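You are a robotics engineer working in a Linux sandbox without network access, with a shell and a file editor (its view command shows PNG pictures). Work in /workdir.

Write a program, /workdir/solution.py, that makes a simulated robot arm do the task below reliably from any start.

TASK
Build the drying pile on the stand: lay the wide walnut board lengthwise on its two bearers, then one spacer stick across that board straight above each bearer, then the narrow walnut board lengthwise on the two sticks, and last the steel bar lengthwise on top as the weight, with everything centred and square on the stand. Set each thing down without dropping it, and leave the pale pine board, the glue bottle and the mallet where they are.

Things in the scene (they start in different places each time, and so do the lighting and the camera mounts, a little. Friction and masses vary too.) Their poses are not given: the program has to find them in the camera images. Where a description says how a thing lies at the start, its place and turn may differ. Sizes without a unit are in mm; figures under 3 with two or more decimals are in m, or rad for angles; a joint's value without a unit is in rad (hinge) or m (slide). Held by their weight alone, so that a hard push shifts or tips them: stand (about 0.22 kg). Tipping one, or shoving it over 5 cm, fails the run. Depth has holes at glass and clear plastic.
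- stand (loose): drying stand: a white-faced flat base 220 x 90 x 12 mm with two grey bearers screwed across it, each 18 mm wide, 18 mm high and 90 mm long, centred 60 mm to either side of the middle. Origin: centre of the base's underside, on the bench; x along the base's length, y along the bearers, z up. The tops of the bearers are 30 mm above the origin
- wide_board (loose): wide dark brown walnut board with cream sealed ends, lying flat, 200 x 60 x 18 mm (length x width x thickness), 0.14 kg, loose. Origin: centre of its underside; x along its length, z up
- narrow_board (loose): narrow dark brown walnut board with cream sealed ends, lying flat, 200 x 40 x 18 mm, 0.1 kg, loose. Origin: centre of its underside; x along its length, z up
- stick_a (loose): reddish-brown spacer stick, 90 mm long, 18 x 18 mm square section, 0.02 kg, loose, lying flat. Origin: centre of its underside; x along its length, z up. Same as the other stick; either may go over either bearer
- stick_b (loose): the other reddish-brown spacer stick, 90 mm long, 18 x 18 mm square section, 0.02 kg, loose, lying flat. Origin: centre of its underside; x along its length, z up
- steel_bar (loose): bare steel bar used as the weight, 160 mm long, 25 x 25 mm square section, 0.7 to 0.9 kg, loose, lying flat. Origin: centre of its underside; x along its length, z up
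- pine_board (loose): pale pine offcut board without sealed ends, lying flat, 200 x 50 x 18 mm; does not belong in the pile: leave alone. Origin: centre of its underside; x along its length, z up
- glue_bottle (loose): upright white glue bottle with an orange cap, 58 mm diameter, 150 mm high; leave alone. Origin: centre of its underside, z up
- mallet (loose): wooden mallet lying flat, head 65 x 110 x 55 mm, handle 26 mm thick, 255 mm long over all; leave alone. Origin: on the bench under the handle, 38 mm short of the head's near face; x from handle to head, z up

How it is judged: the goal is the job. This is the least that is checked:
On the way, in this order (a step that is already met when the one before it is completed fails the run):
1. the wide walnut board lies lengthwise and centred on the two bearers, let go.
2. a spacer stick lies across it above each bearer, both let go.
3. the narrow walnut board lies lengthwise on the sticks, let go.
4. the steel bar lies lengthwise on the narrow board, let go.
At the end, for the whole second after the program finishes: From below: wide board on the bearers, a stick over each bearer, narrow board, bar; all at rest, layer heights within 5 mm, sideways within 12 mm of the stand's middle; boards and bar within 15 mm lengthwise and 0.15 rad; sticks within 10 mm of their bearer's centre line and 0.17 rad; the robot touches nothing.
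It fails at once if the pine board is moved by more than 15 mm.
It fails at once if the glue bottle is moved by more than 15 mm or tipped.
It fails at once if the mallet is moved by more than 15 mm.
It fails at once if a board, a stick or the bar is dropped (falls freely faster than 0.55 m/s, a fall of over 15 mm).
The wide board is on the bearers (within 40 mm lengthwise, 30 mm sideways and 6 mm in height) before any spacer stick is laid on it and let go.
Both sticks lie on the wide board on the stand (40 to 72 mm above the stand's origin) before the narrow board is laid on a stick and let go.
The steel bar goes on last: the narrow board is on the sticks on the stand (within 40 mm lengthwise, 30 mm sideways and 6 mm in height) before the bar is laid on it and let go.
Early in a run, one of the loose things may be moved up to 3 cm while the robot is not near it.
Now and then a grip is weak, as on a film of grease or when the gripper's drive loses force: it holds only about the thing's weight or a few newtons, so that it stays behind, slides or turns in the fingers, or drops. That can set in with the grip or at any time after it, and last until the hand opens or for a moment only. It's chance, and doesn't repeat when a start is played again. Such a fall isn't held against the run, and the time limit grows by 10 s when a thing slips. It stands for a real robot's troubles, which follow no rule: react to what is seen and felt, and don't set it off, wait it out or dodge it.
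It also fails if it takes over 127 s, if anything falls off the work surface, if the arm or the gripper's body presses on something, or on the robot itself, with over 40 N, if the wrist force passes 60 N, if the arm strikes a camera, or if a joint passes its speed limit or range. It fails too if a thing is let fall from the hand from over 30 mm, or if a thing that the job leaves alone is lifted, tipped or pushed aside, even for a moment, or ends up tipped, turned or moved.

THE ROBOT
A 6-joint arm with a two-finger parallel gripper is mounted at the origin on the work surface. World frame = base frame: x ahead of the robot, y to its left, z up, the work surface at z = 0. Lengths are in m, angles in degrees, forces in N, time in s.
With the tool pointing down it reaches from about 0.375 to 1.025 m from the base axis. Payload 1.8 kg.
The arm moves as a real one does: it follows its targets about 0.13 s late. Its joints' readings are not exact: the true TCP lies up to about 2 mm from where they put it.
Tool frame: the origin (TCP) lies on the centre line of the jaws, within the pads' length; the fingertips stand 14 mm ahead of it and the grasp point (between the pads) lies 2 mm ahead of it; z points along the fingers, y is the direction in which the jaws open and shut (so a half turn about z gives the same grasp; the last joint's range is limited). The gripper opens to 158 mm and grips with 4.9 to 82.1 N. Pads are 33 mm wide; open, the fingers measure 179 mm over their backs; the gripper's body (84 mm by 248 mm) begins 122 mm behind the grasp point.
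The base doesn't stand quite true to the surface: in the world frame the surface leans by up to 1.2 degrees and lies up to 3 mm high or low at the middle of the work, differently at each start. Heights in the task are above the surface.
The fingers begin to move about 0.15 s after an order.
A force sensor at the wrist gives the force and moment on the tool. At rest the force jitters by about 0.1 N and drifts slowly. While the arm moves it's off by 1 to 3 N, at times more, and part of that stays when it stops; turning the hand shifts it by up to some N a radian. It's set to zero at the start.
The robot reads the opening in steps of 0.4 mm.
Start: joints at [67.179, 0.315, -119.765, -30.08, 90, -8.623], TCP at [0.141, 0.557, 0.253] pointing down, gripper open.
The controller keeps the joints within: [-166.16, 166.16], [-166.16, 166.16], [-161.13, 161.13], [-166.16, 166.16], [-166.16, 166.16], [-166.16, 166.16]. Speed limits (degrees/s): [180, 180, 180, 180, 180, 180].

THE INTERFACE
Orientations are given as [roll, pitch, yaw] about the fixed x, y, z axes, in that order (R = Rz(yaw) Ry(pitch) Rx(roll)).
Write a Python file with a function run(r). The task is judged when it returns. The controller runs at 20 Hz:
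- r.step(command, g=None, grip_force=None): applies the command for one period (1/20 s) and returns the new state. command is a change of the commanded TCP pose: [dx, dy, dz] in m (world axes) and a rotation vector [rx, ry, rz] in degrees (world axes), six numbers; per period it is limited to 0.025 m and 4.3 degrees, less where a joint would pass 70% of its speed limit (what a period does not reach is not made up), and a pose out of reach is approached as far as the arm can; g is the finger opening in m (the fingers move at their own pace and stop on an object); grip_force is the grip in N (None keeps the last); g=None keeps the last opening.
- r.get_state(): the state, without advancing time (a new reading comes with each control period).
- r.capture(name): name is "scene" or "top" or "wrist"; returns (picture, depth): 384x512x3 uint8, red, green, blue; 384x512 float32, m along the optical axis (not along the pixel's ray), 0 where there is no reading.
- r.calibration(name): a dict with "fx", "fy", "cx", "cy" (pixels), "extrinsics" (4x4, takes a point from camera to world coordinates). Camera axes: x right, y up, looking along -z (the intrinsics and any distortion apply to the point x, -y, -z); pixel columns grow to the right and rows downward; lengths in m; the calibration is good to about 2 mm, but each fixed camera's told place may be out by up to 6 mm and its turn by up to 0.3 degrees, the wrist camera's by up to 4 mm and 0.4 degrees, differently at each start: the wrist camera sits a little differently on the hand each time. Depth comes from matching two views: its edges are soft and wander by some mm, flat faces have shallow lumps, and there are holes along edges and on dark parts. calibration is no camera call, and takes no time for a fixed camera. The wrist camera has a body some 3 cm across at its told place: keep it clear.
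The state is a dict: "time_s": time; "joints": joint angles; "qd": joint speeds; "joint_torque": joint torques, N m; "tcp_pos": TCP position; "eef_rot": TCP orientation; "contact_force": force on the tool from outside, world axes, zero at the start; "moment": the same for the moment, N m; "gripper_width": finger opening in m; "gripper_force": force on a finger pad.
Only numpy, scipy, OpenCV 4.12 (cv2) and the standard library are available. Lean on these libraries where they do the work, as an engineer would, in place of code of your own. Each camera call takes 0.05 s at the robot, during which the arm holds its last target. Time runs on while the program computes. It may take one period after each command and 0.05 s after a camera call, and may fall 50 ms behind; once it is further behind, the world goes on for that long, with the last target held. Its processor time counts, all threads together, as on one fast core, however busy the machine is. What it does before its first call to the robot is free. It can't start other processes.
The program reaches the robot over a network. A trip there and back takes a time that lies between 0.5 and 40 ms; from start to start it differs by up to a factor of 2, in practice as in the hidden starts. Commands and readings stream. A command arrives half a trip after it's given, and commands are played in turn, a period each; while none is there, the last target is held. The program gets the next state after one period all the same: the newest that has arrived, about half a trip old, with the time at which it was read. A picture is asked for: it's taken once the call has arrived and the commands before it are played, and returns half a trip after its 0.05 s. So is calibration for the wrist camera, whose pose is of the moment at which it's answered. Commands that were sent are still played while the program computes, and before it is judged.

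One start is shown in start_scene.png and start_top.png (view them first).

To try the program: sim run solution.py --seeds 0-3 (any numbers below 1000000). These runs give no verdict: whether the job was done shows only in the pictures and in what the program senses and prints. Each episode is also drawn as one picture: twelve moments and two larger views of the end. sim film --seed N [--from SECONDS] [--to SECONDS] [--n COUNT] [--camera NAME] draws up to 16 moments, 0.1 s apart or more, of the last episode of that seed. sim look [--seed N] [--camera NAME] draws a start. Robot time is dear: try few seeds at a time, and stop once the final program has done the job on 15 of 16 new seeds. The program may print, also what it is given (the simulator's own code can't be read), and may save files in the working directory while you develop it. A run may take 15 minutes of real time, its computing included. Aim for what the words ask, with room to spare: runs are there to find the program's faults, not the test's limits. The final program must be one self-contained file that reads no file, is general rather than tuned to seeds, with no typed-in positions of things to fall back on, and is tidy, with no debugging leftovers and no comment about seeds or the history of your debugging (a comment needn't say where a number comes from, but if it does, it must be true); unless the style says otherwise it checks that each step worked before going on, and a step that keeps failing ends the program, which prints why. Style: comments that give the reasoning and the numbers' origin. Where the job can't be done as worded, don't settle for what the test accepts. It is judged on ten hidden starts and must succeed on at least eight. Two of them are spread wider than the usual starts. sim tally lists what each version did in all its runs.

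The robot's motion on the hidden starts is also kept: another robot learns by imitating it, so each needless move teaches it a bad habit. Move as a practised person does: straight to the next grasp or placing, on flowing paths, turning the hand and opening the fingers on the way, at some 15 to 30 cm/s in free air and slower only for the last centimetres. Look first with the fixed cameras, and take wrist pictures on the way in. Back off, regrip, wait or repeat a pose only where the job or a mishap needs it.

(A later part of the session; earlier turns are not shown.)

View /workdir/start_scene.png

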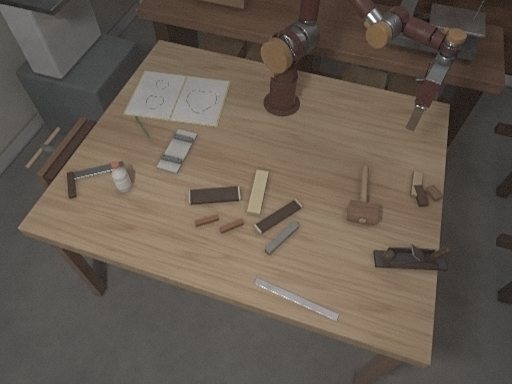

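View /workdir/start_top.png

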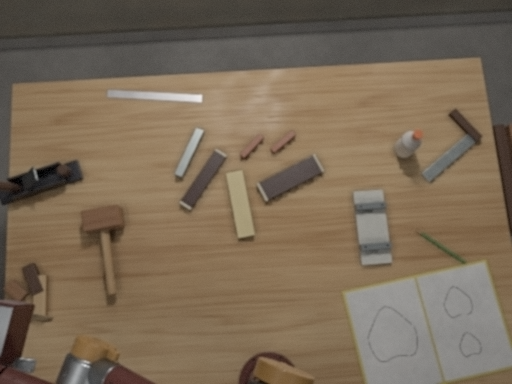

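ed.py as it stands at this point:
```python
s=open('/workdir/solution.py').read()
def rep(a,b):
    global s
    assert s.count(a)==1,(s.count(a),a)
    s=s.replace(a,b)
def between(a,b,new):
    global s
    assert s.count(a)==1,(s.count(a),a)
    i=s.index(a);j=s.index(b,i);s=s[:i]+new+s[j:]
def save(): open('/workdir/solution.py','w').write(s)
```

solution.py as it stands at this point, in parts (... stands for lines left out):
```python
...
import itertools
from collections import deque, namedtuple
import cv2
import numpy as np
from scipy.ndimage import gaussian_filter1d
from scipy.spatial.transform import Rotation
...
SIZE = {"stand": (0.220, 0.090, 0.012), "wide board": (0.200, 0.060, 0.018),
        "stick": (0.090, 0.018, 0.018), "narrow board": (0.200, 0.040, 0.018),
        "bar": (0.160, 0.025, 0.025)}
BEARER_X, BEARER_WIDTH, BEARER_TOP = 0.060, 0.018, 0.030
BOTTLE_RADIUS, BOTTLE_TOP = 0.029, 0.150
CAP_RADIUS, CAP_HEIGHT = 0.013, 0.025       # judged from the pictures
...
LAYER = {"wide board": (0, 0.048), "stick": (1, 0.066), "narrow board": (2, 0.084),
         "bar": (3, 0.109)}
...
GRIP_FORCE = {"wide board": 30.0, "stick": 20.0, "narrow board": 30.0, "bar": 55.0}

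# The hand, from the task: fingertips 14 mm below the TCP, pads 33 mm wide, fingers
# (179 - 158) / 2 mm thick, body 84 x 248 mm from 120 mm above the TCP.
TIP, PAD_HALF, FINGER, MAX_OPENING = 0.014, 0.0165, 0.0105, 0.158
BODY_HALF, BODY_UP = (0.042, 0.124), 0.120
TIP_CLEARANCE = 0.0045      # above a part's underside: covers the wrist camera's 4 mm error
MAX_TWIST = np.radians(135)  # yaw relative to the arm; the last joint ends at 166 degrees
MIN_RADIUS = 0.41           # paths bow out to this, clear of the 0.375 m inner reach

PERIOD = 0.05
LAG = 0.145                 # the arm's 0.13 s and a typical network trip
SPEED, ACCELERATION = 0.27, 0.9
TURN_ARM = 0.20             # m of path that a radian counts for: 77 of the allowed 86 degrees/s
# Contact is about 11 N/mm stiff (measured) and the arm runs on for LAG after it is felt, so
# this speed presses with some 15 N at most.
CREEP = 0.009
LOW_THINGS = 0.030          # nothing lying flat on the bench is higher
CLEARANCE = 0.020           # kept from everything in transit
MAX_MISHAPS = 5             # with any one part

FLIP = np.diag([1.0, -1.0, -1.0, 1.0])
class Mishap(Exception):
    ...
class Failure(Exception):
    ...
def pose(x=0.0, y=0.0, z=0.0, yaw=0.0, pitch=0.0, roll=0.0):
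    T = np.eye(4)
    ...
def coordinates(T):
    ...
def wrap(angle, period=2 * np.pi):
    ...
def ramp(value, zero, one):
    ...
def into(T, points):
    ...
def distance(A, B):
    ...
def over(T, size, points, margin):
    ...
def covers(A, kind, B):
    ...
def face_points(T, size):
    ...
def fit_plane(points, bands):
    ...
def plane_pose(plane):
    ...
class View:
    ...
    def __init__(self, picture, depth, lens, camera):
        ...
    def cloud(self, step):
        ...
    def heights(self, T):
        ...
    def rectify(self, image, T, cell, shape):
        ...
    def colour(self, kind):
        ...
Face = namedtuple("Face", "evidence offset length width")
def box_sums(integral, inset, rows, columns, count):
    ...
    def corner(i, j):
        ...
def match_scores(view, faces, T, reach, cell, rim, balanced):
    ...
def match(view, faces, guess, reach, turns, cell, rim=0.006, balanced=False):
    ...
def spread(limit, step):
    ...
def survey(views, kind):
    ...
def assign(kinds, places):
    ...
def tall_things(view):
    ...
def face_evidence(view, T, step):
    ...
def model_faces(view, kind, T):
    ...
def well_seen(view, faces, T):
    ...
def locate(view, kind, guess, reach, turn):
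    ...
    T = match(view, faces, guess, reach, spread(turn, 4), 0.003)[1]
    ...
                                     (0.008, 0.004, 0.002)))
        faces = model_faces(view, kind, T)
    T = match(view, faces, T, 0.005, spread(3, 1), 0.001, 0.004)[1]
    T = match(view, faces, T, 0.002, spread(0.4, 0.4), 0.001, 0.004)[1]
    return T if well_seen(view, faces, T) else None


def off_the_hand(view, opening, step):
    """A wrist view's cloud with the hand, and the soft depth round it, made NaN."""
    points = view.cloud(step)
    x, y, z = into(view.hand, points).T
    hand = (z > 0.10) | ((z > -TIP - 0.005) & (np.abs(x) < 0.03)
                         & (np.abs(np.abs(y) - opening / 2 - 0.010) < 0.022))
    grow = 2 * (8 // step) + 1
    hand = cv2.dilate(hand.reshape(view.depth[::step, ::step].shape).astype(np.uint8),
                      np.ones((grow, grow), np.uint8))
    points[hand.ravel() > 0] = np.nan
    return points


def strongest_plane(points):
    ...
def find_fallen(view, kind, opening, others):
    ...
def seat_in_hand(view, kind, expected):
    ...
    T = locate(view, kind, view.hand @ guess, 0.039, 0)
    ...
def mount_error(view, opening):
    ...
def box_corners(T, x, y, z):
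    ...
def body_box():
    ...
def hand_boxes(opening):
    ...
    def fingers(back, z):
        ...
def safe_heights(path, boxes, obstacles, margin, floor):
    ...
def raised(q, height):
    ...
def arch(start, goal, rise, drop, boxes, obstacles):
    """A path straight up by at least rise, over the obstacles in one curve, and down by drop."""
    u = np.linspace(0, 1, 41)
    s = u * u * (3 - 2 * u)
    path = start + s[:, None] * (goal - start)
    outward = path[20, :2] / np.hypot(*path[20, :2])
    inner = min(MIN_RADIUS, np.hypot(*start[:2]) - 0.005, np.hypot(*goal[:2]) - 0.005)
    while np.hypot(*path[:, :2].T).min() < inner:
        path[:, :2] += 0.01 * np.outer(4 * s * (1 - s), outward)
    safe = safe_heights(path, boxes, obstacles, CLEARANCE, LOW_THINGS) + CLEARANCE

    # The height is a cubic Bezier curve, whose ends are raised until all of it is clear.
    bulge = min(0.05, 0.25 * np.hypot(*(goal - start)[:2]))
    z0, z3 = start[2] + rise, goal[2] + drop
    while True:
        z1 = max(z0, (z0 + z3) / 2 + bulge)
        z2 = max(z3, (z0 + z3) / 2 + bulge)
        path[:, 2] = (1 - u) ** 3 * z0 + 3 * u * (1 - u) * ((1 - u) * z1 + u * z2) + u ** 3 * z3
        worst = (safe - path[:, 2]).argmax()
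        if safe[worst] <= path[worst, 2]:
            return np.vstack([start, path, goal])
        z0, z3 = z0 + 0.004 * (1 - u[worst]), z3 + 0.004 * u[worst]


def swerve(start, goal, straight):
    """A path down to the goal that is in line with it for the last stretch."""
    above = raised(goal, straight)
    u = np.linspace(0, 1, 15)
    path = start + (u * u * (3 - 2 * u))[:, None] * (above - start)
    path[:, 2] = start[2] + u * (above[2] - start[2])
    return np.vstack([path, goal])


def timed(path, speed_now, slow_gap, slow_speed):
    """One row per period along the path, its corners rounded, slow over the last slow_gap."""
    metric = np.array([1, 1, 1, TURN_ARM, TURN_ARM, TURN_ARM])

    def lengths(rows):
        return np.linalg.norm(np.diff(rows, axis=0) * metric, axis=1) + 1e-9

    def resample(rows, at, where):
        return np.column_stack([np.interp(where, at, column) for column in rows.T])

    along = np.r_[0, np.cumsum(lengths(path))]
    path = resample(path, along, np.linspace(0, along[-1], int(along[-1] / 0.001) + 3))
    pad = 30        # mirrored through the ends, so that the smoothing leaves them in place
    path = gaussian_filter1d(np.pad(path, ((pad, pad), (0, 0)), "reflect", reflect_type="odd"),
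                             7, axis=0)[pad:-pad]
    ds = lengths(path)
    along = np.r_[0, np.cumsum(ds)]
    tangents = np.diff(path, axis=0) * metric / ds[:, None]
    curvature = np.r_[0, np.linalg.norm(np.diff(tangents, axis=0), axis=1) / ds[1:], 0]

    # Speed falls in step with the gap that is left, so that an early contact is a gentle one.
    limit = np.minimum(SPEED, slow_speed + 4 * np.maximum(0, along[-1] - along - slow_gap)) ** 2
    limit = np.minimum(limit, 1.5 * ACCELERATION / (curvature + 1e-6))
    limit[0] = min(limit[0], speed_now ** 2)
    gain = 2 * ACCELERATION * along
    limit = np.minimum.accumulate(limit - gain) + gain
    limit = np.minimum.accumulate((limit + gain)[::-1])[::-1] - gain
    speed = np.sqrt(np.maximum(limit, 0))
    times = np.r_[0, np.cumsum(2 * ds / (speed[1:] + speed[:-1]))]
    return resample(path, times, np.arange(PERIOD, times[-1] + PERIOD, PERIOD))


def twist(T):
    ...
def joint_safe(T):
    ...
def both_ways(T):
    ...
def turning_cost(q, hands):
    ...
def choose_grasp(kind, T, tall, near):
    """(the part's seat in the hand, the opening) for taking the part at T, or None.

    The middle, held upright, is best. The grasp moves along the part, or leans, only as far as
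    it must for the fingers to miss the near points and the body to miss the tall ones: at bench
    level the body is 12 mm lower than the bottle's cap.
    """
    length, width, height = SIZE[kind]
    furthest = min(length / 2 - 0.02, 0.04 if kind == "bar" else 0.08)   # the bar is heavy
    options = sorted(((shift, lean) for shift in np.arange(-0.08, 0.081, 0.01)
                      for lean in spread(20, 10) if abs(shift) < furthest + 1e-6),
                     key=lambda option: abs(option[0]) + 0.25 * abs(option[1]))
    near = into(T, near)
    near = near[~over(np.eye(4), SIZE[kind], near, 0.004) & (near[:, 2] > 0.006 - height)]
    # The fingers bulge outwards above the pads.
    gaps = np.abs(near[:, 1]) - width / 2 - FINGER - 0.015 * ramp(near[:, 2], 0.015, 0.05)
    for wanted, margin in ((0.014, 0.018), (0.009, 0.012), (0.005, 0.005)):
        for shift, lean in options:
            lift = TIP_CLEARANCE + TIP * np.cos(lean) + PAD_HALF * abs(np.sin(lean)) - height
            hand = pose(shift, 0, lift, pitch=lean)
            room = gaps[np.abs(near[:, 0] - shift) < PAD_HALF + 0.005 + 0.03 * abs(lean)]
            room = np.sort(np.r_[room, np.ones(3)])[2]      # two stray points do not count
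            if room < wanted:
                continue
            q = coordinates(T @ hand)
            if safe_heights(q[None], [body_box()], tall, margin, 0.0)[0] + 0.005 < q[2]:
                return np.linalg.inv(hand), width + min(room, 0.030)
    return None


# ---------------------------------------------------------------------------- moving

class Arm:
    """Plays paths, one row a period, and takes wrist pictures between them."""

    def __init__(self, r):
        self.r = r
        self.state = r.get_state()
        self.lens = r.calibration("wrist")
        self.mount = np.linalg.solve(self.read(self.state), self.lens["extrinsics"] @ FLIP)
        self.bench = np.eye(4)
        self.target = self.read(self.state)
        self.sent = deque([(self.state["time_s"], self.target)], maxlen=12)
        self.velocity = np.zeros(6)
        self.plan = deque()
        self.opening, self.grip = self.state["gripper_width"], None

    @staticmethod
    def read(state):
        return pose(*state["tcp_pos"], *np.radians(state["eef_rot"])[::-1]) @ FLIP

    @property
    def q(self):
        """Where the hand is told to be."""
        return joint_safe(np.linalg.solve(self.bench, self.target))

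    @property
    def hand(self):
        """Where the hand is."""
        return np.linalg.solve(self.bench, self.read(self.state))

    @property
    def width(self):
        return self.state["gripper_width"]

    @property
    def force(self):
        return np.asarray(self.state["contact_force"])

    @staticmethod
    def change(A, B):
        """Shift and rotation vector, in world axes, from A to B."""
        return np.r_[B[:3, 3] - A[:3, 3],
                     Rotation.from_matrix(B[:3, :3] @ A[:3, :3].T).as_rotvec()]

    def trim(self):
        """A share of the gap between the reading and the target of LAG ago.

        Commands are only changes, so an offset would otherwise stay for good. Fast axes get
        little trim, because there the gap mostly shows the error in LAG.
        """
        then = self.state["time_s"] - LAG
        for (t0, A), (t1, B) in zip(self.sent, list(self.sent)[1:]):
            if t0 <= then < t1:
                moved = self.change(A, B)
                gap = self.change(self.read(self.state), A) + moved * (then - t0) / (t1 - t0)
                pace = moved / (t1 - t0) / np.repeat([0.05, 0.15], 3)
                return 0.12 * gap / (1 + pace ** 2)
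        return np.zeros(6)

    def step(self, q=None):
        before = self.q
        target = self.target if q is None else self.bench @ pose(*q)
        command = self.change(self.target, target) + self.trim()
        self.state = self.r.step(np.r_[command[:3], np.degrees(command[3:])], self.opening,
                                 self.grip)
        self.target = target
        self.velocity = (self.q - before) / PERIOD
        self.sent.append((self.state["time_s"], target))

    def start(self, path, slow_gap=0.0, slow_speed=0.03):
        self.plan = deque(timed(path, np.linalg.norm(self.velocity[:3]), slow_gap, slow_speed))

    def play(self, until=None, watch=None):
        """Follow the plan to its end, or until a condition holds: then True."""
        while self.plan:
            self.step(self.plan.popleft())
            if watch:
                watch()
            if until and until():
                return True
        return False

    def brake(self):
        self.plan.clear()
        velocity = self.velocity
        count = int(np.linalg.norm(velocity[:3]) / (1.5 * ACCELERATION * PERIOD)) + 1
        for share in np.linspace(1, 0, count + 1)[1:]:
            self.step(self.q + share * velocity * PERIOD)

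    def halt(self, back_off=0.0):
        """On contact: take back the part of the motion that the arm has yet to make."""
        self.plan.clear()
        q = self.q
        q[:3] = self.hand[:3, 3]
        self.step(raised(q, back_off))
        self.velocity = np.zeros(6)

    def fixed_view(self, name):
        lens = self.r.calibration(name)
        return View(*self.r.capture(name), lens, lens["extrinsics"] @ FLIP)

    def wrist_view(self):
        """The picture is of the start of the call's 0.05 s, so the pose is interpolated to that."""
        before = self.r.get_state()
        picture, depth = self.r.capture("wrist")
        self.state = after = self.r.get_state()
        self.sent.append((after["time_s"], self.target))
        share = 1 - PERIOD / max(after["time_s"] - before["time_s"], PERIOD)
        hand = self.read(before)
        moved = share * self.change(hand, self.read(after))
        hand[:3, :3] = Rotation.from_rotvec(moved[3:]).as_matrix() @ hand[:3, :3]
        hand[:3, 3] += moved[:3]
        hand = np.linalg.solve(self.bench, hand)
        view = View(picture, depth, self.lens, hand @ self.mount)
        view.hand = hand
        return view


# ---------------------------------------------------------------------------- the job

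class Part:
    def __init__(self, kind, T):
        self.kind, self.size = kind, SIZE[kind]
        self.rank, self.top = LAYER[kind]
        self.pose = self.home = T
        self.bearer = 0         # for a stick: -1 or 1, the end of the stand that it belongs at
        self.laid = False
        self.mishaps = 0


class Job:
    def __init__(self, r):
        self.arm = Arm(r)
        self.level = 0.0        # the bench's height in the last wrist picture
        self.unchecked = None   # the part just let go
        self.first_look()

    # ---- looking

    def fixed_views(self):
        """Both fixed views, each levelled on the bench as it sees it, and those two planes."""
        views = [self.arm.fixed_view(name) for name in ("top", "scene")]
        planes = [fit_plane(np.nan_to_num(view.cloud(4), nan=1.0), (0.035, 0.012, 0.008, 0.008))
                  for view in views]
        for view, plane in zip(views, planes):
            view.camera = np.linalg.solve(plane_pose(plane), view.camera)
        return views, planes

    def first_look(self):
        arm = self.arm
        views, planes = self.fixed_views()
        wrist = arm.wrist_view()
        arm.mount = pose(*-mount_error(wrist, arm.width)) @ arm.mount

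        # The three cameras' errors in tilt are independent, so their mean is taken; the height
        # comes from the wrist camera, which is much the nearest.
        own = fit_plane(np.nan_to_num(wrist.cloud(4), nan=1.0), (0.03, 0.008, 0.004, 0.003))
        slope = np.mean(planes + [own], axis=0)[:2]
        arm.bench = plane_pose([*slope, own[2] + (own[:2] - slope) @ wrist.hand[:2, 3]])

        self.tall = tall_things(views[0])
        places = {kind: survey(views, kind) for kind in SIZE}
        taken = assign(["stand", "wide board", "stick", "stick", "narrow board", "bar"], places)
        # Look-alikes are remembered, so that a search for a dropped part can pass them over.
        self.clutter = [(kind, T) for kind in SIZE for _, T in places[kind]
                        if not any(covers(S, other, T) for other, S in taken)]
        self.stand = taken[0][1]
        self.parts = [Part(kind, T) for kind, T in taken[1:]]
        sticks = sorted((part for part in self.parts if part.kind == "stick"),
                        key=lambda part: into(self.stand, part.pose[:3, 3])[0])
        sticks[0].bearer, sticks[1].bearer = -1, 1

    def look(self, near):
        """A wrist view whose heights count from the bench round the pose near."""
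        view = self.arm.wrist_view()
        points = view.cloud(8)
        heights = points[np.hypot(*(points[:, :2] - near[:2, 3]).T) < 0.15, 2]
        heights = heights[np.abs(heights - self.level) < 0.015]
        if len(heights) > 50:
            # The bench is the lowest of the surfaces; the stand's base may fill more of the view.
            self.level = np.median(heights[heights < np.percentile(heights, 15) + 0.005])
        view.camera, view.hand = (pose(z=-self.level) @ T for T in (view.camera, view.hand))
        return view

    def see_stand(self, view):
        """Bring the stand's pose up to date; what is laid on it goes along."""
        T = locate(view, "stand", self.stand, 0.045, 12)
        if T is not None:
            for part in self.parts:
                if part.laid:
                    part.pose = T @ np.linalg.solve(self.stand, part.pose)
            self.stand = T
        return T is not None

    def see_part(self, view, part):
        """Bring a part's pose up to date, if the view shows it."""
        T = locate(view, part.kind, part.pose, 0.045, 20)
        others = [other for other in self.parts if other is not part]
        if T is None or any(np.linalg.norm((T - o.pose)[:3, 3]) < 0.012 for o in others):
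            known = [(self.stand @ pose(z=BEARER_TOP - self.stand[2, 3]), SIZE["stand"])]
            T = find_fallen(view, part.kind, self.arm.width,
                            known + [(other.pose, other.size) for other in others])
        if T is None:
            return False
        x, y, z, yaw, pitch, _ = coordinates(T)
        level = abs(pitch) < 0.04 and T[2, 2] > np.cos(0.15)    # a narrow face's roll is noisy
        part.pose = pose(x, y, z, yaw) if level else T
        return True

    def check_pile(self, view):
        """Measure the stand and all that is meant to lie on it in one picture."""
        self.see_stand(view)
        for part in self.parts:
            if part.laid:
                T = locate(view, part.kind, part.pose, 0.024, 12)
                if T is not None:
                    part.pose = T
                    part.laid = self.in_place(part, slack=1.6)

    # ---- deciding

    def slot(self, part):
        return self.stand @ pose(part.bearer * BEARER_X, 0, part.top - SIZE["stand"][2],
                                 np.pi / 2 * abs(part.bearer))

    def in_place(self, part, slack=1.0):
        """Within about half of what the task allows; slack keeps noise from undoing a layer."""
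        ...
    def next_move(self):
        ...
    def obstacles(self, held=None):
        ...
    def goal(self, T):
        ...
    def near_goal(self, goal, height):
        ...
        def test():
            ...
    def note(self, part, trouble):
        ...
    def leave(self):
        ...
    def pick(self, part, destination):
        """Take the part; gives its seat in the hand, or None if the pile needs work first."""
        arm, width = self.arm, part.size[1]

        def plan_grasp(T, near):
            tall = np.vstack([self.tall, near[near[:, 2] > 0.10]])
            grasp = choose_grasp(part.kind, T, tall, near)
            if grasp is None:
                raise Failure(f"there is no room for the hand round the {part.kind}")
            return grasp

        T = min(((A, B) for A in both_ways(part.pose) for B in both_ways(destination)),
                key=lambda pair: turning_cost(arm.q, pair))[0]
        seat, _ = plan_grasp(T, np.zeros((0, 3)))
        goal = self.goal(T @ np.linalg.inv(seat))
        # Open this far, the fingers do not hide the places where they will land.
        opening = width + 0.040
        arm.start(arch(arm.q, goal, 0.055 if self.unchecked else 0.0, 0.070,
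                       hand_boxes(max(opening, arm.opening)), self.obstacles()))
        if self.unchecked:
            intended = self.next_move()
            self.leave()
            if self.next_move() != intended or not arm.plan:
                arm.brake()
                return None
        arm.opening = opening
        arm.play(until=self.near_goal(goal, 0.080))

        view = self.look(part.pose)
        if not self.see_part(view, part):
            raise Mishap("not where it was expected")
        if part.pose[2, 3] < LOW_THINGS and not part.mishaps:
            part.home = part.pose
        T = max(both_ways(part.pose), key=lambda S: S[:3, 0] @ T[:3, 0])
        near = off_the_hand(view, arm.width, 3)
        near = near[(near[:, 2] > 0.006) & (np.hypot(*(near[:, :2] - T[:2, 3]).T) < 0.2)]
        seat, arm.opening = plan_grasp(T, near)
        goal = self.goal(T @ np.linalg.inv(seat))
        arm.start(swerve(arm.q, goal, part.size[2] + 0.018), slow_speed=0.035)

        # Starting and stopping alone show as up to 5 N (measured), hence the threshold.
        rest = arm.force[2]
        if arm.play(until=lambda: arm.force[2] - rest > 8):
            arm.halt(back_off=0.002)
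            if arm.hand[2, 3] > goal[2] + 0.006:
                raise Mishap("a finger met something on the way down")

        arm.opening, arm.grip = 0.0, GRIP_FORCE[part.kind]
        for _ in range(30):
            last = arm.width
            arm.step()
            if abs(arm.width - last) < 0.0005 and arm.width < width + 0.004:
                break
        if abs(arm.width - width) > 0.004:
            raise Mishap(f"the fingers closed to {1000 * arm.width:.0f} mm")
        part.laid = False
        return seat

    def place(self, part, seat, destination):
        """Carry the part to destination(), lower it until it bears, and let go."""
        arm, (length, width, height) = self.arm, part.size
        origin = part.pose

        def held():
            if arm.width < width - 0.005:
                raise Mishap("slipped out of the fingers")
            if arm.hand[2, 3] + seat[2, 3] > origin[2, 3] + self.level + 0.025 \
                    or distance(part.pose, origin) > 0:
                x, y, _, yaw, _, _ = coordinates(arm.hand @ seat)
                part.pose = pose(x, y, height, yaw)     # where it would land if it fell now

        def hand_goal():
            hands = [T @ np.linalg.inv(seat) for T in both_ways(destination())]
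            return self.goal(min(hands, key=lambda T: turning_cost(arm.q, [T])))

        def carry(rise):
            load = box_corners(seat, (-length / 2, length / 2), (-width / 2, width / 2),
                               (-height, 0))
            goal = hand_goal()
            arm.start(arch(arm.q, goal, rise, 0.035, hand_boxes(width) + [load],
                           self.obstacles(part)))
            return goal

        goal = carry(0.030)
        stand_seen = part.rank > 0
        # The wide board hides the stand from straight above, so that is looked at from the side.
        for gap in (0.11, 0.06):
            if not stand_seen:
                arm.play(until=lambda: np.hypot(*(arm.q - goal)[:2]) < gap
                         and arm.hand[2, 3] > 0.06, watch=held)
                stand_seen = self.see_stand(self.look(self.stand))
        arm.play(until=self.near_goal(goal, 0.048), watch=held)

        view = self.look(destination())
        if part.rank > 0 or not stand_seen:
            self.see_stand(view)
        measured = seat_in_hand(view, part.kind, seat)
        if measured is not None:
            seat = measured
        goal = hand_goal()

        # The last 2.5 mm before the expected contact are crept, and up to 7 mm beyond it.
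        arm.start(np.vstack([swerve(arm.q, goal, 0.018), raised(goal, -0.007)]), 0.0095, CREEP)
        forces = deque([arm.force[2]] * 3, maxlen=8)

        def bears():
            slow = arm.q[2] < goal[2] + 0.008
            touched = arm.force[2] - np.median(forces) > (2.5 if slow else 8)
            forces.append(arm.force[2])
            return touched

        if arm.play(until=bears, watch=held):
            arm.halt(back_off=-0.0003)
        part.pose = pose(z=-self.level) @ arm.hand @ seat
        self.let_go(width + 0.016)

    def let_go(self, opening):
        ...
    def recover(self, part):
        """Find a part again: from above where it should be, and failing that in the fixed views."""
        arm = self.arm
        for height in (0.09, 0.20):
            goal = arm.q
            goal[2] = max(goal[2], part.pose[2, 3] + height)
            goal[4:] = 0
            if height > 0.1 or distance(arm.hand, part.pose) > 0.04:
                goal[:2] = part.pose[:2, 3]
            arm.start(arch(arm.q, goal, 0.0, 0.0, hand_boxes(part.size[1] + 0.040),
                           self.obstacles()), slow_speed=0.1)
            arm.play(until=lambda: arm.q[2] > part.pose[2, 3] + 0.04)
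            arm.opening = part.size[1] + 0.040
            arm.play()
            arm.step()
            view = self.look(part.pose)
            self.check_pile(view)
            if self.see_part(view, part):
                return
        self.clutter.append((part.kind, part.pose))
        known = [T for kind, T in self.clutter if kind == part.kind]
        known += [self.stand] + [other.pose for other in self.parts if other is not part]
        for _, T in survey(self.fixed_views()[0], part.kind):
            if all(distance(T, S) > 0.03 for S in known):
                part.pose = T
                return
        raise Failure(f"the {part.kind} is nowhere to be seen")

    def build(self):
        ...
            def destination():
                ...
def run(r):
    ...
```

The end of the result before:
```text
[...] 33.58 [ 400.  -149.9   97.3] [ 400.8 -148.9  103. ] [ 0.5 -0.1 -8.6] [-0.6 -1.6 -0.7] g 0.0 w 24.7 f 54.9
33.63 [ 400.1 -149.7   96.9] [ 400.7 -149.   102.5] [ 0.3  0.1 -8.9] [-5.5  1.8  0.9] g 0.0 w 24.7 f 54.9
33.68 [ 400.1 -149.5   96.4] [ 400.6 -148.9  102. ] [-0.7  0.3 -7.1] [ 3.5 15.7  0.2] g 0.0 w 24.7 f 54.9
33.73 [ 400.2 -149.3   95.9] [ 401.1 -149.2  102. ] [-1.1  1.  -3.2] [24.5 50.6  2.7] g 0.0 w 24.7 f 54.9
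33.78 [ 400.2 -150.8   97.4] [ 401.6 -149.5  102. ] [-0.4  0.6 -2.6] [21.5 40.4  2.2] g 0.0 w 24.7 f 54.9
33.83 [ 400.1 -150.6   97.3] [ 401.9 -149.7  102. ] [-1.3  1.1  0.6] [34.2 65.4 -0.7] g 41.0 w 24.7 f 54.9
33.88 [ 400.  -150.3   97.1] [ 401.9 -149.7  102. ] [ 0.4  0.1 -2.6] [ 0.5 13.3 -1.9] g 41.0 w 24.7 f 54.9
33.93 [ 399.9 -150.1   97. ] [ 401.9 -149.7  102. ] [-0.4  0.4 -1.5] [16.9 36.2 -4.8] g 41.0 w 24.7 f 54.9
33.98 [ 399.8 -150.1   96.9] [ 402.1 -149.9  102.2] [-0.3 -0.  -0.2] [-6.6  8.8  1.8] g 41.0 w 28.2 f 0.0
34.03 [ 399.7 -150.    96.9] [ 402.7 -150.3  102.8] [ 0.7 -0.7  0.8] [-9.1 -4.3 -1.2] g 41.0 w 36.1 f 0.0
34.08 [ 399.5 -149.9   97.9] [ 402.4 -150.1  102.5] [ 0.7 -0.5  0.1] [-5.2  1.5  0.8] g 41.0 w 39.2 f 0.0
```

```bash
cd /workdir; python3 - <<'E'
import pickle,numpy as np
from scipy.spatial.transform import Rotation as Ro
np.set_printoptions(precision=2,suppress=True,linewidth=170)
for k in range(8):
    d=pickle.load(open('data/cap%d.pkl'%k,'rb'))
    for s in (d['st'],d['st2']): print(k,(s['tcp_pos']-[.141,.557,.253])*1e3,s['eef_rot'],s['joints'])
log,caps,views,ev=pickle.load(open('logs/16702580.pkl','rb'))
c=np.array([.141,.557,.253]);R=Ro.from_euler('xyz',[180,0,75.802],degrees=True);C=[];T=[];Rs=[]
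for cm,g,f,s,dt in log:
    c=c+cm[:3];R=Ro.from_rotvec(cm[3:],degrees=True)*R;C.append(c);T.append(s['time_s']);Rs.append(R)
C=np.array(C);P=np.array([l[3]['tcp_pos'] for l in log])
for i in range(6,len(log)):
    if log[i][1]!=log[i-4][1] and log[i-4][1]!=log[i-5][1] : pass
    if (log[i-3][1]==0)!=(log[i-4][1]==0): print(T[i],(P[i]-C[i-3])*1e3,(Ro.from_euler('xyz',log[i][3]['eef_rot'],degrees=True)*Rs[i-3].inv()).as_rotvec(degrees=True))
print(T[:4],P[:12]*1e3)
E
```

```text
0 [-0.84 -1.82 -4.96] [-179.9     0.69   75.8 ] [  67.17    0.61 -119.79  -29.71   90.     -8.62]
0 [-0.62 -1.53 -4.62] [-179.91    0.66   75.79] [  67.17    0.61 -119.75  -29.7    89.99   -8.62]
1 [-2.58 -5.61 -7.03] [-179.86    0.89   75.81] [  67.18    0.32 -120.3   -29.72   90.01   -8.63]
1 [-2.64 -5.86 -7.39] [-179.86    0.94   75.8 ] [  67.18    0.33 -120.32  -29.71   90.     -8.62]
2 [-2.76 -5.62 -7.12] [-179.85    0.9    75.82] [  67.19    0.32 -120.31  -29.72   90.01   -8.62]
2 [-2.84 -5.88 -7.45] [-179.84    0.94   75.81] [  67.19    0.33 -120.33  -29.71   90.01   -8.62]
3 [-2.58 -5.61 -7.05] [-179.86    0.89   75.8 ] [  67.18    0.32 -120.3   -29.72   90.     -8.62]
3 [-2.57 -5.81 -7.29] [-179.86    0.92   75.8 ] [  67.18    0.33 -120.31  -29.71   90.     -8.62]
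4 [-2.74 -5.6  -9.36] [-179.82    1.11   75.82] [  67.19    0.58 -120.29  -29.74   90.01   -8.62]
4 [ -3.07  -6.52 -10.67] [-179.8     1.28   75.81] [  67.19    0.62 -120.36  -29.69   90.01   -8.62]
5 [-2.71 -5.62 -7.09] [-179.85    0.89   75.81] [  67.19    0.32 -120.31  -29.72   90.01   -8.62]
5 [-2.76 -5.77 -7.28] [-179.85    0.92   75.81] [  67.19    0.32 -120.32  -29.71   90.01   -8.62]
6 [-2.62 -5.56 -9.36] [-179.82    1.11   75.81] [  67.18    0.58 -120.28  -29.75   90.01   -8.63]
6 [ -3.    -6.49 -10.67] [-179.8     1.27   75.81] [  67.18    0.62 -120.36  -29.69   90.01   -8.62]
7 [-0.91 -1.78 -4.96] [-179.89    0.68   75.8 ] [  67.18    0.61 -119.79  -29.71   90.     -8.62]
7 [-0.74 -1.47 -4.59] [-179.9     0.65   75.8 ] [  67.17    0.61 -119.75  -29.7    90.     -8.62]
3.8417 [ 1.78 -1.61  0.84] [-0.05 -0.13 -0.15]
7.125 [ 0.69 -0.15 -0.33] [-0.18 -0.16 -0.21]
9.7583 [ 0.06  0.02 -0.11] [ 0.01 -0.   -0.01]
12.975 [ 0.78  0.02 -0.23] [ 0.01 -0.14 -0.04]
16.0667 [ 0.05  0.2  -0.35] [-0.    0.03  0.  ]
19.3833 [ 0.51 -0.81 -0.3 ] [-0.06 -0.18 -0.19]
22.3667 [ 0.25 -0.25 -0.21] [-0.1   0.03  0.01]
26.2333 [ 0.54 -0.3  -0.3 ] [-0.13 -0.17 -0.24]
29.7667 [ 0.15  0.04 -0.25] [-0.04  0.03  0.07]
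33.9833 [ 1.3  -0.78  0.34] [-0.21 -0.27 -0.05]
[0.425, 0.475, 0.525, 0.575] [[140.31 555.5  248.39]
 [140.34 555.54 248.48]
 [140.41 555.49 248.46]
 [140.71 555.01 248.91]
 [143.47 552.74 250.28]
 [147.36 548.41 251.23]
 [152.04 541.34 250.86]
 [158.12 532.16 249.92]
 [165.1  522.04 248.83]
 [172.47 511.59 247.8 ]
 [180.15 500.96 246.75]
 [187.94 490.18 245.58]]
```

```bash
cd /workdir; python3 - <<'E'
from ed import *
rep('''PERIOD = 0.05
''','''# The start, from the task (yaw = first joint - last joint). Commands count from this pose, not
# from the first reading, which sags up to 11 mm below it (measured).
START = (0.141, 0.557, 0.253, np.radians(67.179 + 8.623))
PERIOD = 0.05
''')
rep('''        self.target = self.read(self.state)
        self.sent = deque([(self.state["time_s"], self.target)], maxlen=12)
''','''        self.target = pose(*START)
        if np.linalg.norm(self.state["tcp_pos"] - self.target[:3, 3]) > 0.02:
            self.target = self.read(self.state)
        self.sent = deque([self.target] * 6, maxlen=6)
''')
between('    def trim(self):','    def step(self','''    def trim(self):
        """Make up for motion that the controller dropped, as at the edge of the arm's reach.

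        That shows once the hand goes slowly, as a gap to the target of three periods (the arm's
        lag) ago which is more than friction in the joints explains.
        """
        pace = np.abs(self.change(self.sent[0], self.sent[-1])) / (5 * PERIOD)
        if pace[:3].max() > 0.08 or pace[3:].max() > 0.15:
            return np.zeros(6)
        gap = self.change(self.read(self.state), self.sent[-4])
        friction = np.repeat([0.0025, 0.01], 3)
        return 0.2 * (gap - np.clip(gap, -friction, friction))

''')
rep('''        self.sent.append((self.state["time_s"], target))''','''        self.sent.append(target)''')
rep('''        self.sent.append((after["time_s"], self.target))''','''        self.sent.append(self.target)''')
rep('''LAG = 0.145                 # the arm's 0.13 s and a typical network trip
''','')
rep('''runs on for LAG after it is felt, so
# this speed presses with some 15 N at most.''','''runs on for 0.13 s after it is felt,
# so this speed presses with some 15 N at most.''')
rep("q[:3] = self.hand[:3, 3]","q[2] = self.hand[2, 3]")
between('def swerve','def timed','''def swerve(start, velocity, goal, straight):
    """A curve that takes up the present motion and comes down in line with the goal."""
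    above = raised(goal, straight)
    handle = max(start[2] - above[2], 0.0) / 3
    lead = start + handle * velocity / max(np.linalg.norm(velocity[:3]), 0.05)
    u = np.linspace(0, 1, 15)[:, None]
    return np.vstack([bezier(u, start, lead, raised(above, handle), above), goal])


''')
rep('''def arch(''','''def bezier(u, a, b, c, d):
    return (1 - u) ** 3 * a + 3 * u * (1 - u) * ((1 - u) * b + u * c) + u ** 3 * d


def arch(''')
rep('(1 - u) ** 3 * z0 + 3 * u * (1 - u) * ((1 - u) * z1 + u * z2) + u ** 3 * z3','bezier(u, z0, z1, z2, z3)')
rep('swerve(arm.q, goal, part.size[2] + 0.018), slow_speed=0.035','swerve(arm.q, arm.velocity, goal, part.size[2] + 0.015)')
rep('''        arm.start(np.vstack([swerve(arm.q, goal, 0.018), raised(goal, -0.007)]), 0.0095, CREEP)
''','''        path = swerve(arm.q, arm.velocity, goal, 0.015)
        arm.start(np.vstack([path, raised(goal, -0.007)]), 0.009, CREEP)
''')
rep('The last 2.5 mm before','The last 2 mm before')
rep('''    limit = np.minimum(SPEED, slow_speed + 4 * np.maximum(0, along[-1] - along - slow_gap)) ** 2
''','''    gap = np.maximum(0, along[-1] - along - slow_gap)
    limit = np.minimum(SPEED, slow_speed + np.minimum(4.5 * gap, 0.07 + 1.1 * gap)) ** 2
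''')
rep('''                return np.linalg.inv(hand), width + min(room, 0.030)''','''                return np.linalg.inv(hand), width + (SPARE if room > 0.8 * SPARE else room)''')
rep('''MAX_TWIST =''','''SPARE = 0.040               # opening beyond a part: the fingers then do not hide where they land
MAX_TWIST =''')
rep('''        # Open this far, the fingers do not hide the places where they will land.
        opening = width + 0.040''','''        opening = width + SPARE''')
s_=None
rep('hand_boxes(part.size[1] + 0.040)','hand_boxes(part.size[1] + SPARE)')
rep('arm.opening = part.size[1] + 0.040','arm.opening = part.size[1] + SPARE')
rep('''def off_the_hand''','''def share_missing(view, kind, T):
    """Of what shows of the place where a part's top face should be, the share that is empty."""
    length, width, height = SIZE[kind]
    grid = view.rectify(face_evidence(view, T, height), T, 0.002,
                        (int(length / 0.002) - 2, int(width / 0.002) - 2))
    return (grid < -0.5).sum() / max((np.abs(grid) > 0.5).sum(), 50)


def off_the_hand''')
between('    def see_stand','    def see_part','''    def see_stand(self, view, ignore=0.0):
        """Bring the stand's pose up to date, if it has moved by more than ignore."""
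        T = locate(view, "stand", self.stand, 0.045, 12)
        if T is not None and distance(T, self.stand) >= ignore:
            for part in self.parts:
                if part.laid:
                    part.pose = T @ np.linalg.solve(self.stand, part.pose)
            self.stand = T
        return T is not None

''')
rep('''            known = [(self.stand @ pose(z=BEARER_TOP - self.stand[2, 3]), SIZE["stand"])]
            T = find_fallen(view, part.kind, self.arm.width,
                            known + [(other.pose, other.size) for other in others])
''','''            known = [(self.stand @ face.offset, (face.length, face.width))
                     for face in model_faces(view, "stand", self.stand)]
            known += [(other.pose, other.size) for other in others]
            T = find_fallen(view, part.kind, self.arm.width, known)
''')
between('    def check_pile','    # ---- deciding','''    def check_pile(self, view):
        """Measure the stand, and any laid part that the picture shows is no longer in its place."""
        self.see_stand(view)
        self.arm.keep_going()
        for part in self.parts:
            missing = share_missing(view, part.kind, part.pose) if part.laid else 0.0
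            if missing > 0.2:
                seen = self.see_part(view, part)
                part.laid = self.in_place(part, slack=1.6) if seen else missing < 0.6
                if not part.laid:
                    self.note(part, "has been knocked off its place")

''')
rep('''    def brake(self):''','''    def keep_going(self):
        """One row of the plan, so that the arm does not stand while a picture is worked on."""
        self.play(until=lambda: True)

    def brake(self):''')
rep('''        if part.rank > 0 or not stand_seen:
            self.see_stand(view)
''','''        # The load hides much of the stand now, so this view only counts if it shows a real move.
        self.see_stand(view, ignore=0.007 if stand_seen else 0.0)
''')
save()
E
sim run dev.py --seeds 0-2,4-6
```

```text
seed 0: ran (38.71 s, 0.38 s of it while the program computed)
  peaks (forces smoothed over 0.04 s; joint_speed as a share of its limit): {'wrist_N': 11.83, 'joint_speed': 0.43}
  printed:
    21.0 s, stick: lies off its place
    The pile is built and checked.
    log 16923761
    0.2 mount [-3.9 -3. ]
    7.1    SEAT wide board [-70.    0.   -0.5   0.   -0.    0. ] [-72.   -1.   -2.3   0.   -0.8   0. ]
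    9.7 PLACED wide board [-2.3  0.6 -0.4  1.6 -0.   0. ] True
    12.7    SEAT stick [ 0.   0.  -0.5  0.  -0.   0. ] [ 3.  -0.  -1.2  0.   0.5  0. ]
    15.0 PLACED stick [-4.2  3.6 -0.5  0.4  0.   0. ] True
    18.7    SEAT stick [ 0.   0.  -0.5  0.  -0.   0. ] [ 1.   0.  -1.   0.  -0.2  0. ]
    21.0 PLACED stick [-2.   5.9 -0.1  0.6  0.   0. ] False
    22.9    SEAT stick [ 0.   0.  -0.5  0.  -0.   0. ] [ 1.   0.  -0.9  0.   0.1  0. ]
    24.9 PLACED stick [-0.9  4.7 -0.2 -0.1 -0.   0. ] True
    29.5    SEAT narrow board [ 0.   0.  -0.5  0.  -0.   0. ] [ 0.  -0.  -0.9  0.   0.   0. ]
    31.7 PLACED narrow board [-1.6 -0.7 -0.4  0.4 -0.   0. ] True
    34.9    SEAT bar [ 0.   0.   6.5  0.  -0.   0. ] [ 1.   0.   6.2  0.  -0.1  0. ]
    37.3 PLACED bar [-0.7 -0.5 -0.3  0.6 -0.   0. ] True
seed 1: ran (44.38 s, 0.24 s of it while the program computed)
  peaks (forces smoothed over 0.04 s; joint_speed as a share of its limit): {'wrist_N': 10.87, 'joint_speed': 0.35}
  printed:
    14.7 s, stick: lies off its place
    26.4 s, stick: has been knocked off its place
    The pile is built and checked.
    log 16941707
    0.2 mount [-3.1  1.3]
    6.4    SEAT wide board [ 0.   0.  -0.5  0.  -0.   0. ] [-2.   0.  -1.7  0.   0.5  0. ]
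    8.7 PLACED wide board [ 0.1  3.3 -0.1  2.4 -0.   0. ] True
    12.5    SEAT stick [ 0.   0.  -0.5  0.  -0.   0. ] [ 0.  -1.  -1.1  0.   0.4  0. ]
    14.7 PLACED stick [ 5.6 -6.2 -0.6 -1.  -0.   0. ] False
    16.6    SEAT stick [ 0.   0.  -0.5  0.  -0.   0. ] [ 2.   0.  -1.3  0.   0.2  0. ]
    18.8 PLACED stick [ 0.8 -1.4 -0.4  0.6 -0.   0. ] True
    23.6    SEAT stick [ 0.   0.  -0.5  0.  -0.   0. ] [-1.   0.  -1.4  0.   0.4  0. ]
    26.4 PLACED stick [-1.4 -2.4 -0.1  1.  -0.   0. ] True
    28.4    SEAT stick [ 0.   0.  -0.5  0.  -0.   0. ] [ 0.   0.  -1.8  0.   0.5  0. ]
    30.4 PLACED stick [ 1.  -3.8  0.1  0.1 -0.   0. ] True
    33.8    SEAT narrow board [ 0.   0.  -0.5  0.  -0.   0. ] [-1.  -1.  -1.6  0.   0.5  0. ]
    36.1 PLACED narrow board [ 2.5  1.6 -0.3  0.1 -0.   0. ] True
    40.6    SEAT bar [ 0.   0.   6.5  0.  -0.   0. ] [ 1.  -0.   5.8  0.   0.5  0. ]
    43.0 PLACED bar [ 0.4 -1.4 -0.6  0.1 -0.   0. ] True
seed 2: ran (45.59 s, 0.38 s of it while the program computed)
  peaks (forces smoothed over 0.04 s; joint_speed as a share of its limit): {'wrist_N': 11.66, 'joint_speed': 0.4}
  printed:
    15.5 s, stick: lies off its place
    29.7 s, narrow board: slipped out of the fingers
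    32.0 s, narrow board: slipped out of the fingers
    The pile is built and checked.
    log 16954321
    0.2 mount [-4.8 -2.3]
    6.8    SEAT wide board [ 0.   0.  -0.5  0.  -0.   0. ] [ 0.  -0.   0.4  0.   0.4  0. ]
    9.0 PLACED wide board [ 2.1 -3.   0.1 -0.  -0.   0. ] True
    13.1    SEAT stick [20.   0.  -0.5  0.  -0.   0. ] [17.1 -1.   0.4  0.   0.1  0. ]
    15.5 PLACED stick [-4.5  5.7 -0.1 -0.6 -0.   0. ] False
    17.5    SEAT stick [ 0.   0.  -0.5  0.  -0.   0. ] [ 2.  -0.  -0.4  0.   0.4  0. ]
    19.5 PLACED stick [-3.2  1.7 -0.3 -0.  -0.   0. ] True
    24.0    SEAT stick [ 0.   0.  -0.5  0.  -0.   0. ] [ 1.  -1.  -0.   0.   0.3  0. ]
    26.2 PLACED stick [-4.2 -1.6  0.   1.4  0.   0. ] True
    36.4    SEAT narrow board [ 0.   0.  -0.5  0.  -0.   0. ] [ 1.   0.  -1.5  0.   0.1  0. ]
    38.6 PLACED narrow board [-0.9  0.1  0.  -0.6 -0.   0. ] True
    41.8    SEAT bar [ 0.   0.   6.5  0.  -0.   0. ] [-1.8 -1.   6.2  0.   0.2  0. ]
    44.2 PLACED bar [-0.8  2.4  0.1 -0.  -0.   0. ] True
seed 4: ran (38.61 s, 0.31 s of it while the program computed)
  peaks (forces smoothed over 0.04 s; joint_speed as a share of its limit): {'wrist_N': 13.02, 'joint_speed': 0.43}
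  printed:
    The pile is built and checked.
    log 16919209
    0.2 mount [-1.3 -1.7]
    7.0    SEAT wide board [ 0.   0.  -0.5  0.  -0.   0. ] [ 3.   0.  -2.1  0.   0.4  0. ]
    9.3 PLACED wide board [ 0.3 -3.3 -0.1 -0.  -0.   0. ] True
    13.0    SEAT stick [ 0.   0.  -0.5  0.  -0.   0. ] [ 2.   0.  -2.   0.   0.5  0. ]
    15.4 PLACED stick [-3.2  1.8 -0.4  0.6  0.   0. ] True
    20.3    SEAT stick [ 0.   0.  -0.5  0.  -0.   0. ] [-1.  -1.  -1.7  0.   0.2  0. ]
    22.4 PLACED stick [ 3.6  3.9  0.2  1.2 -0.   0. ] True
    28.2    SEAT narrow board [ 0.   0.  -0.5  0.  -0.   0. ] [ 1.  -0.  -1.4  0.   0.4  0. ]
    30.5 PLACED narrow board [-1.2 -1.1 -0.3  0.  -0.   0. ] True
    34.7    SEAT bar [ 0.   0.   6.5  0.  -0.   0. ] [0.  0.  6.6 0.  0.5 0. ]
    37.2 PLACED bar [-0.7  0.  -0.3  0.  -0.   0. ] True
seed 5: ran (47.73 s, 0.42 s of it while the program computed)
  peaks (forces smoothed over 0.04 s; joint_speed as a share of its limit): {'wrist_N': 13.59, 'joint_speed': 0.23}
  printed:
    9.7 s, wide board: lies off its place
    12.1 s, wide board: slipped out of the fingers
    The pile is built and checked.
    log 17000103
    0.2 mount [-1.3 -2.8]
    7.6    SEAT wide board [ 0.   0.  -0.5  0.  -0.   0. ] [ 1.   0.  -0.9  0.   0.3  0. ]
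    9.7 PLACED wide board [ 0.2 10.1  0.2 -3.9 -0.   0. ] False
    14.7    SEAT wide board [ 0.   0.  -0.5  0.  -0.   0. ] [ 0.  -0.  -0.3  0.   0.2  0. ]
    16.7 PLACED wide board [ 3.   1.5  0.1 -0.4 -0.   0. ] True
    21.8    SEAT stick [ 0.   0.  -0.5  0.  -0.   0. ] [ 0.2 -1.  -3.9  0.  -2.6  0. ]
    23.9 PLACED stick [-4.  -4.1  0.4  0.  -0.   0. ] True
    29.2    SEAT stick [ 0.   0.  -0.5  0.  -0.   0. ] [ 2.  -0.   0.3  0.   0.4  0. ]
    31.4 PLACED stick [-4.  -1.4  0.2  0.2 -0.   0. ] True
    38.4    SEAT narrow board [ 0.   0.  -0.5  0.  -0.   0. ] [ 1.  -0.  -0.1  0.   0.4  0. ]
    40.5 PLACED narrow board [ 0.9  0.5  0.2 -0.4 -0.   0. ] True
    44.0    SEAT bar [ 0.   0.   6.5  0.  -0.   0. ] [1.  0.  6.5 0.  0.3 0. ]
    46.4 PLACED bar [-0.5  0.5  0.3  0.   0.   0. ] True
seed 6: ran (42.35 s, 0.31 s of it while the program computed)
  peaks (forces smoothed over 0.04 s; joint_speed as a share of its limit): {'wrist_N': 11.72, 'joint_speed': 0.42}
  printed:
    6.0 s, wide board: slipped out of the fingers
    23.5 s, stick: lies off its place
    The pile is built and checked.
    log 16992573
    0.2 mount [-2.1 -2.8]
    9.6    SEAT wide board [ 0.   0.  -0.5  0.  -0.   0. ] [ 1.   0.  -2.1  0.   0.3  0. ]
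    11.8 PLACED wide board [ 3.  -0.  -0.2  3.  -0.   0. ] True
    15.1    SEAT stick [ 0.   0.  -0.5  0.  -0.   0. ] [-1.  -0.  -2.   0.   0.4  0. ]
    17.6 PLACED stick [-3.3 -1.9 -0.4  0.4 -0.   0. ] True
    21.2    SEAT stick [ 0.   0.  -0.5  0.  -0.   0. ] [ 0.  -1.  -1.8  0.  -0.1  0. ]
    23.5 PLACED stick [-0.4 -5.4 -0.3  1.6 -0.   0. ] False
    25.5    SEAT stick [ 0.   0.  -0.5  0.  -0.   0. ] [-2.  -0.  -2.2  0.   0.4  0. ]
    27.6 PLACED stick [ 1.4 -3.6 -0.1  1.  -0.   0. ] True
    31.8    SEAT narrow board [ 0.   0.  -0.5  0.  -0.   0. ] [ 0.  -0.  -1.8  0.   0.1  0. ]
    34.0 PLACED narrow board [ 0.9  0.5 -0.5 -0.  -0.   0. ] True
    38.5    SEAT bar [ 0.   0.   6.5  0.  -0.   0. ] [0.  0.  5.3 0.  0.3 0. ]
    41.0 PLACED bar [ 2.   0.2 -0.5  0.4  0.   0. ] True
seed 0 drawn, picture: /workdir/pics/film_16_0.png
seed 1 drawn, picture: /workdir/pics/film_16_1.png
seed 2 drawn, picture: /workdir/pics/film_16_2.png
seed 4 drawn, picture: /workdir/pics/film_16_4.png
seed 5 drawn, picture: /workdir/pics/film_16_5.png
seed 6 drawn, picture: /workdir/pics/film_16_6.png
6 run
```

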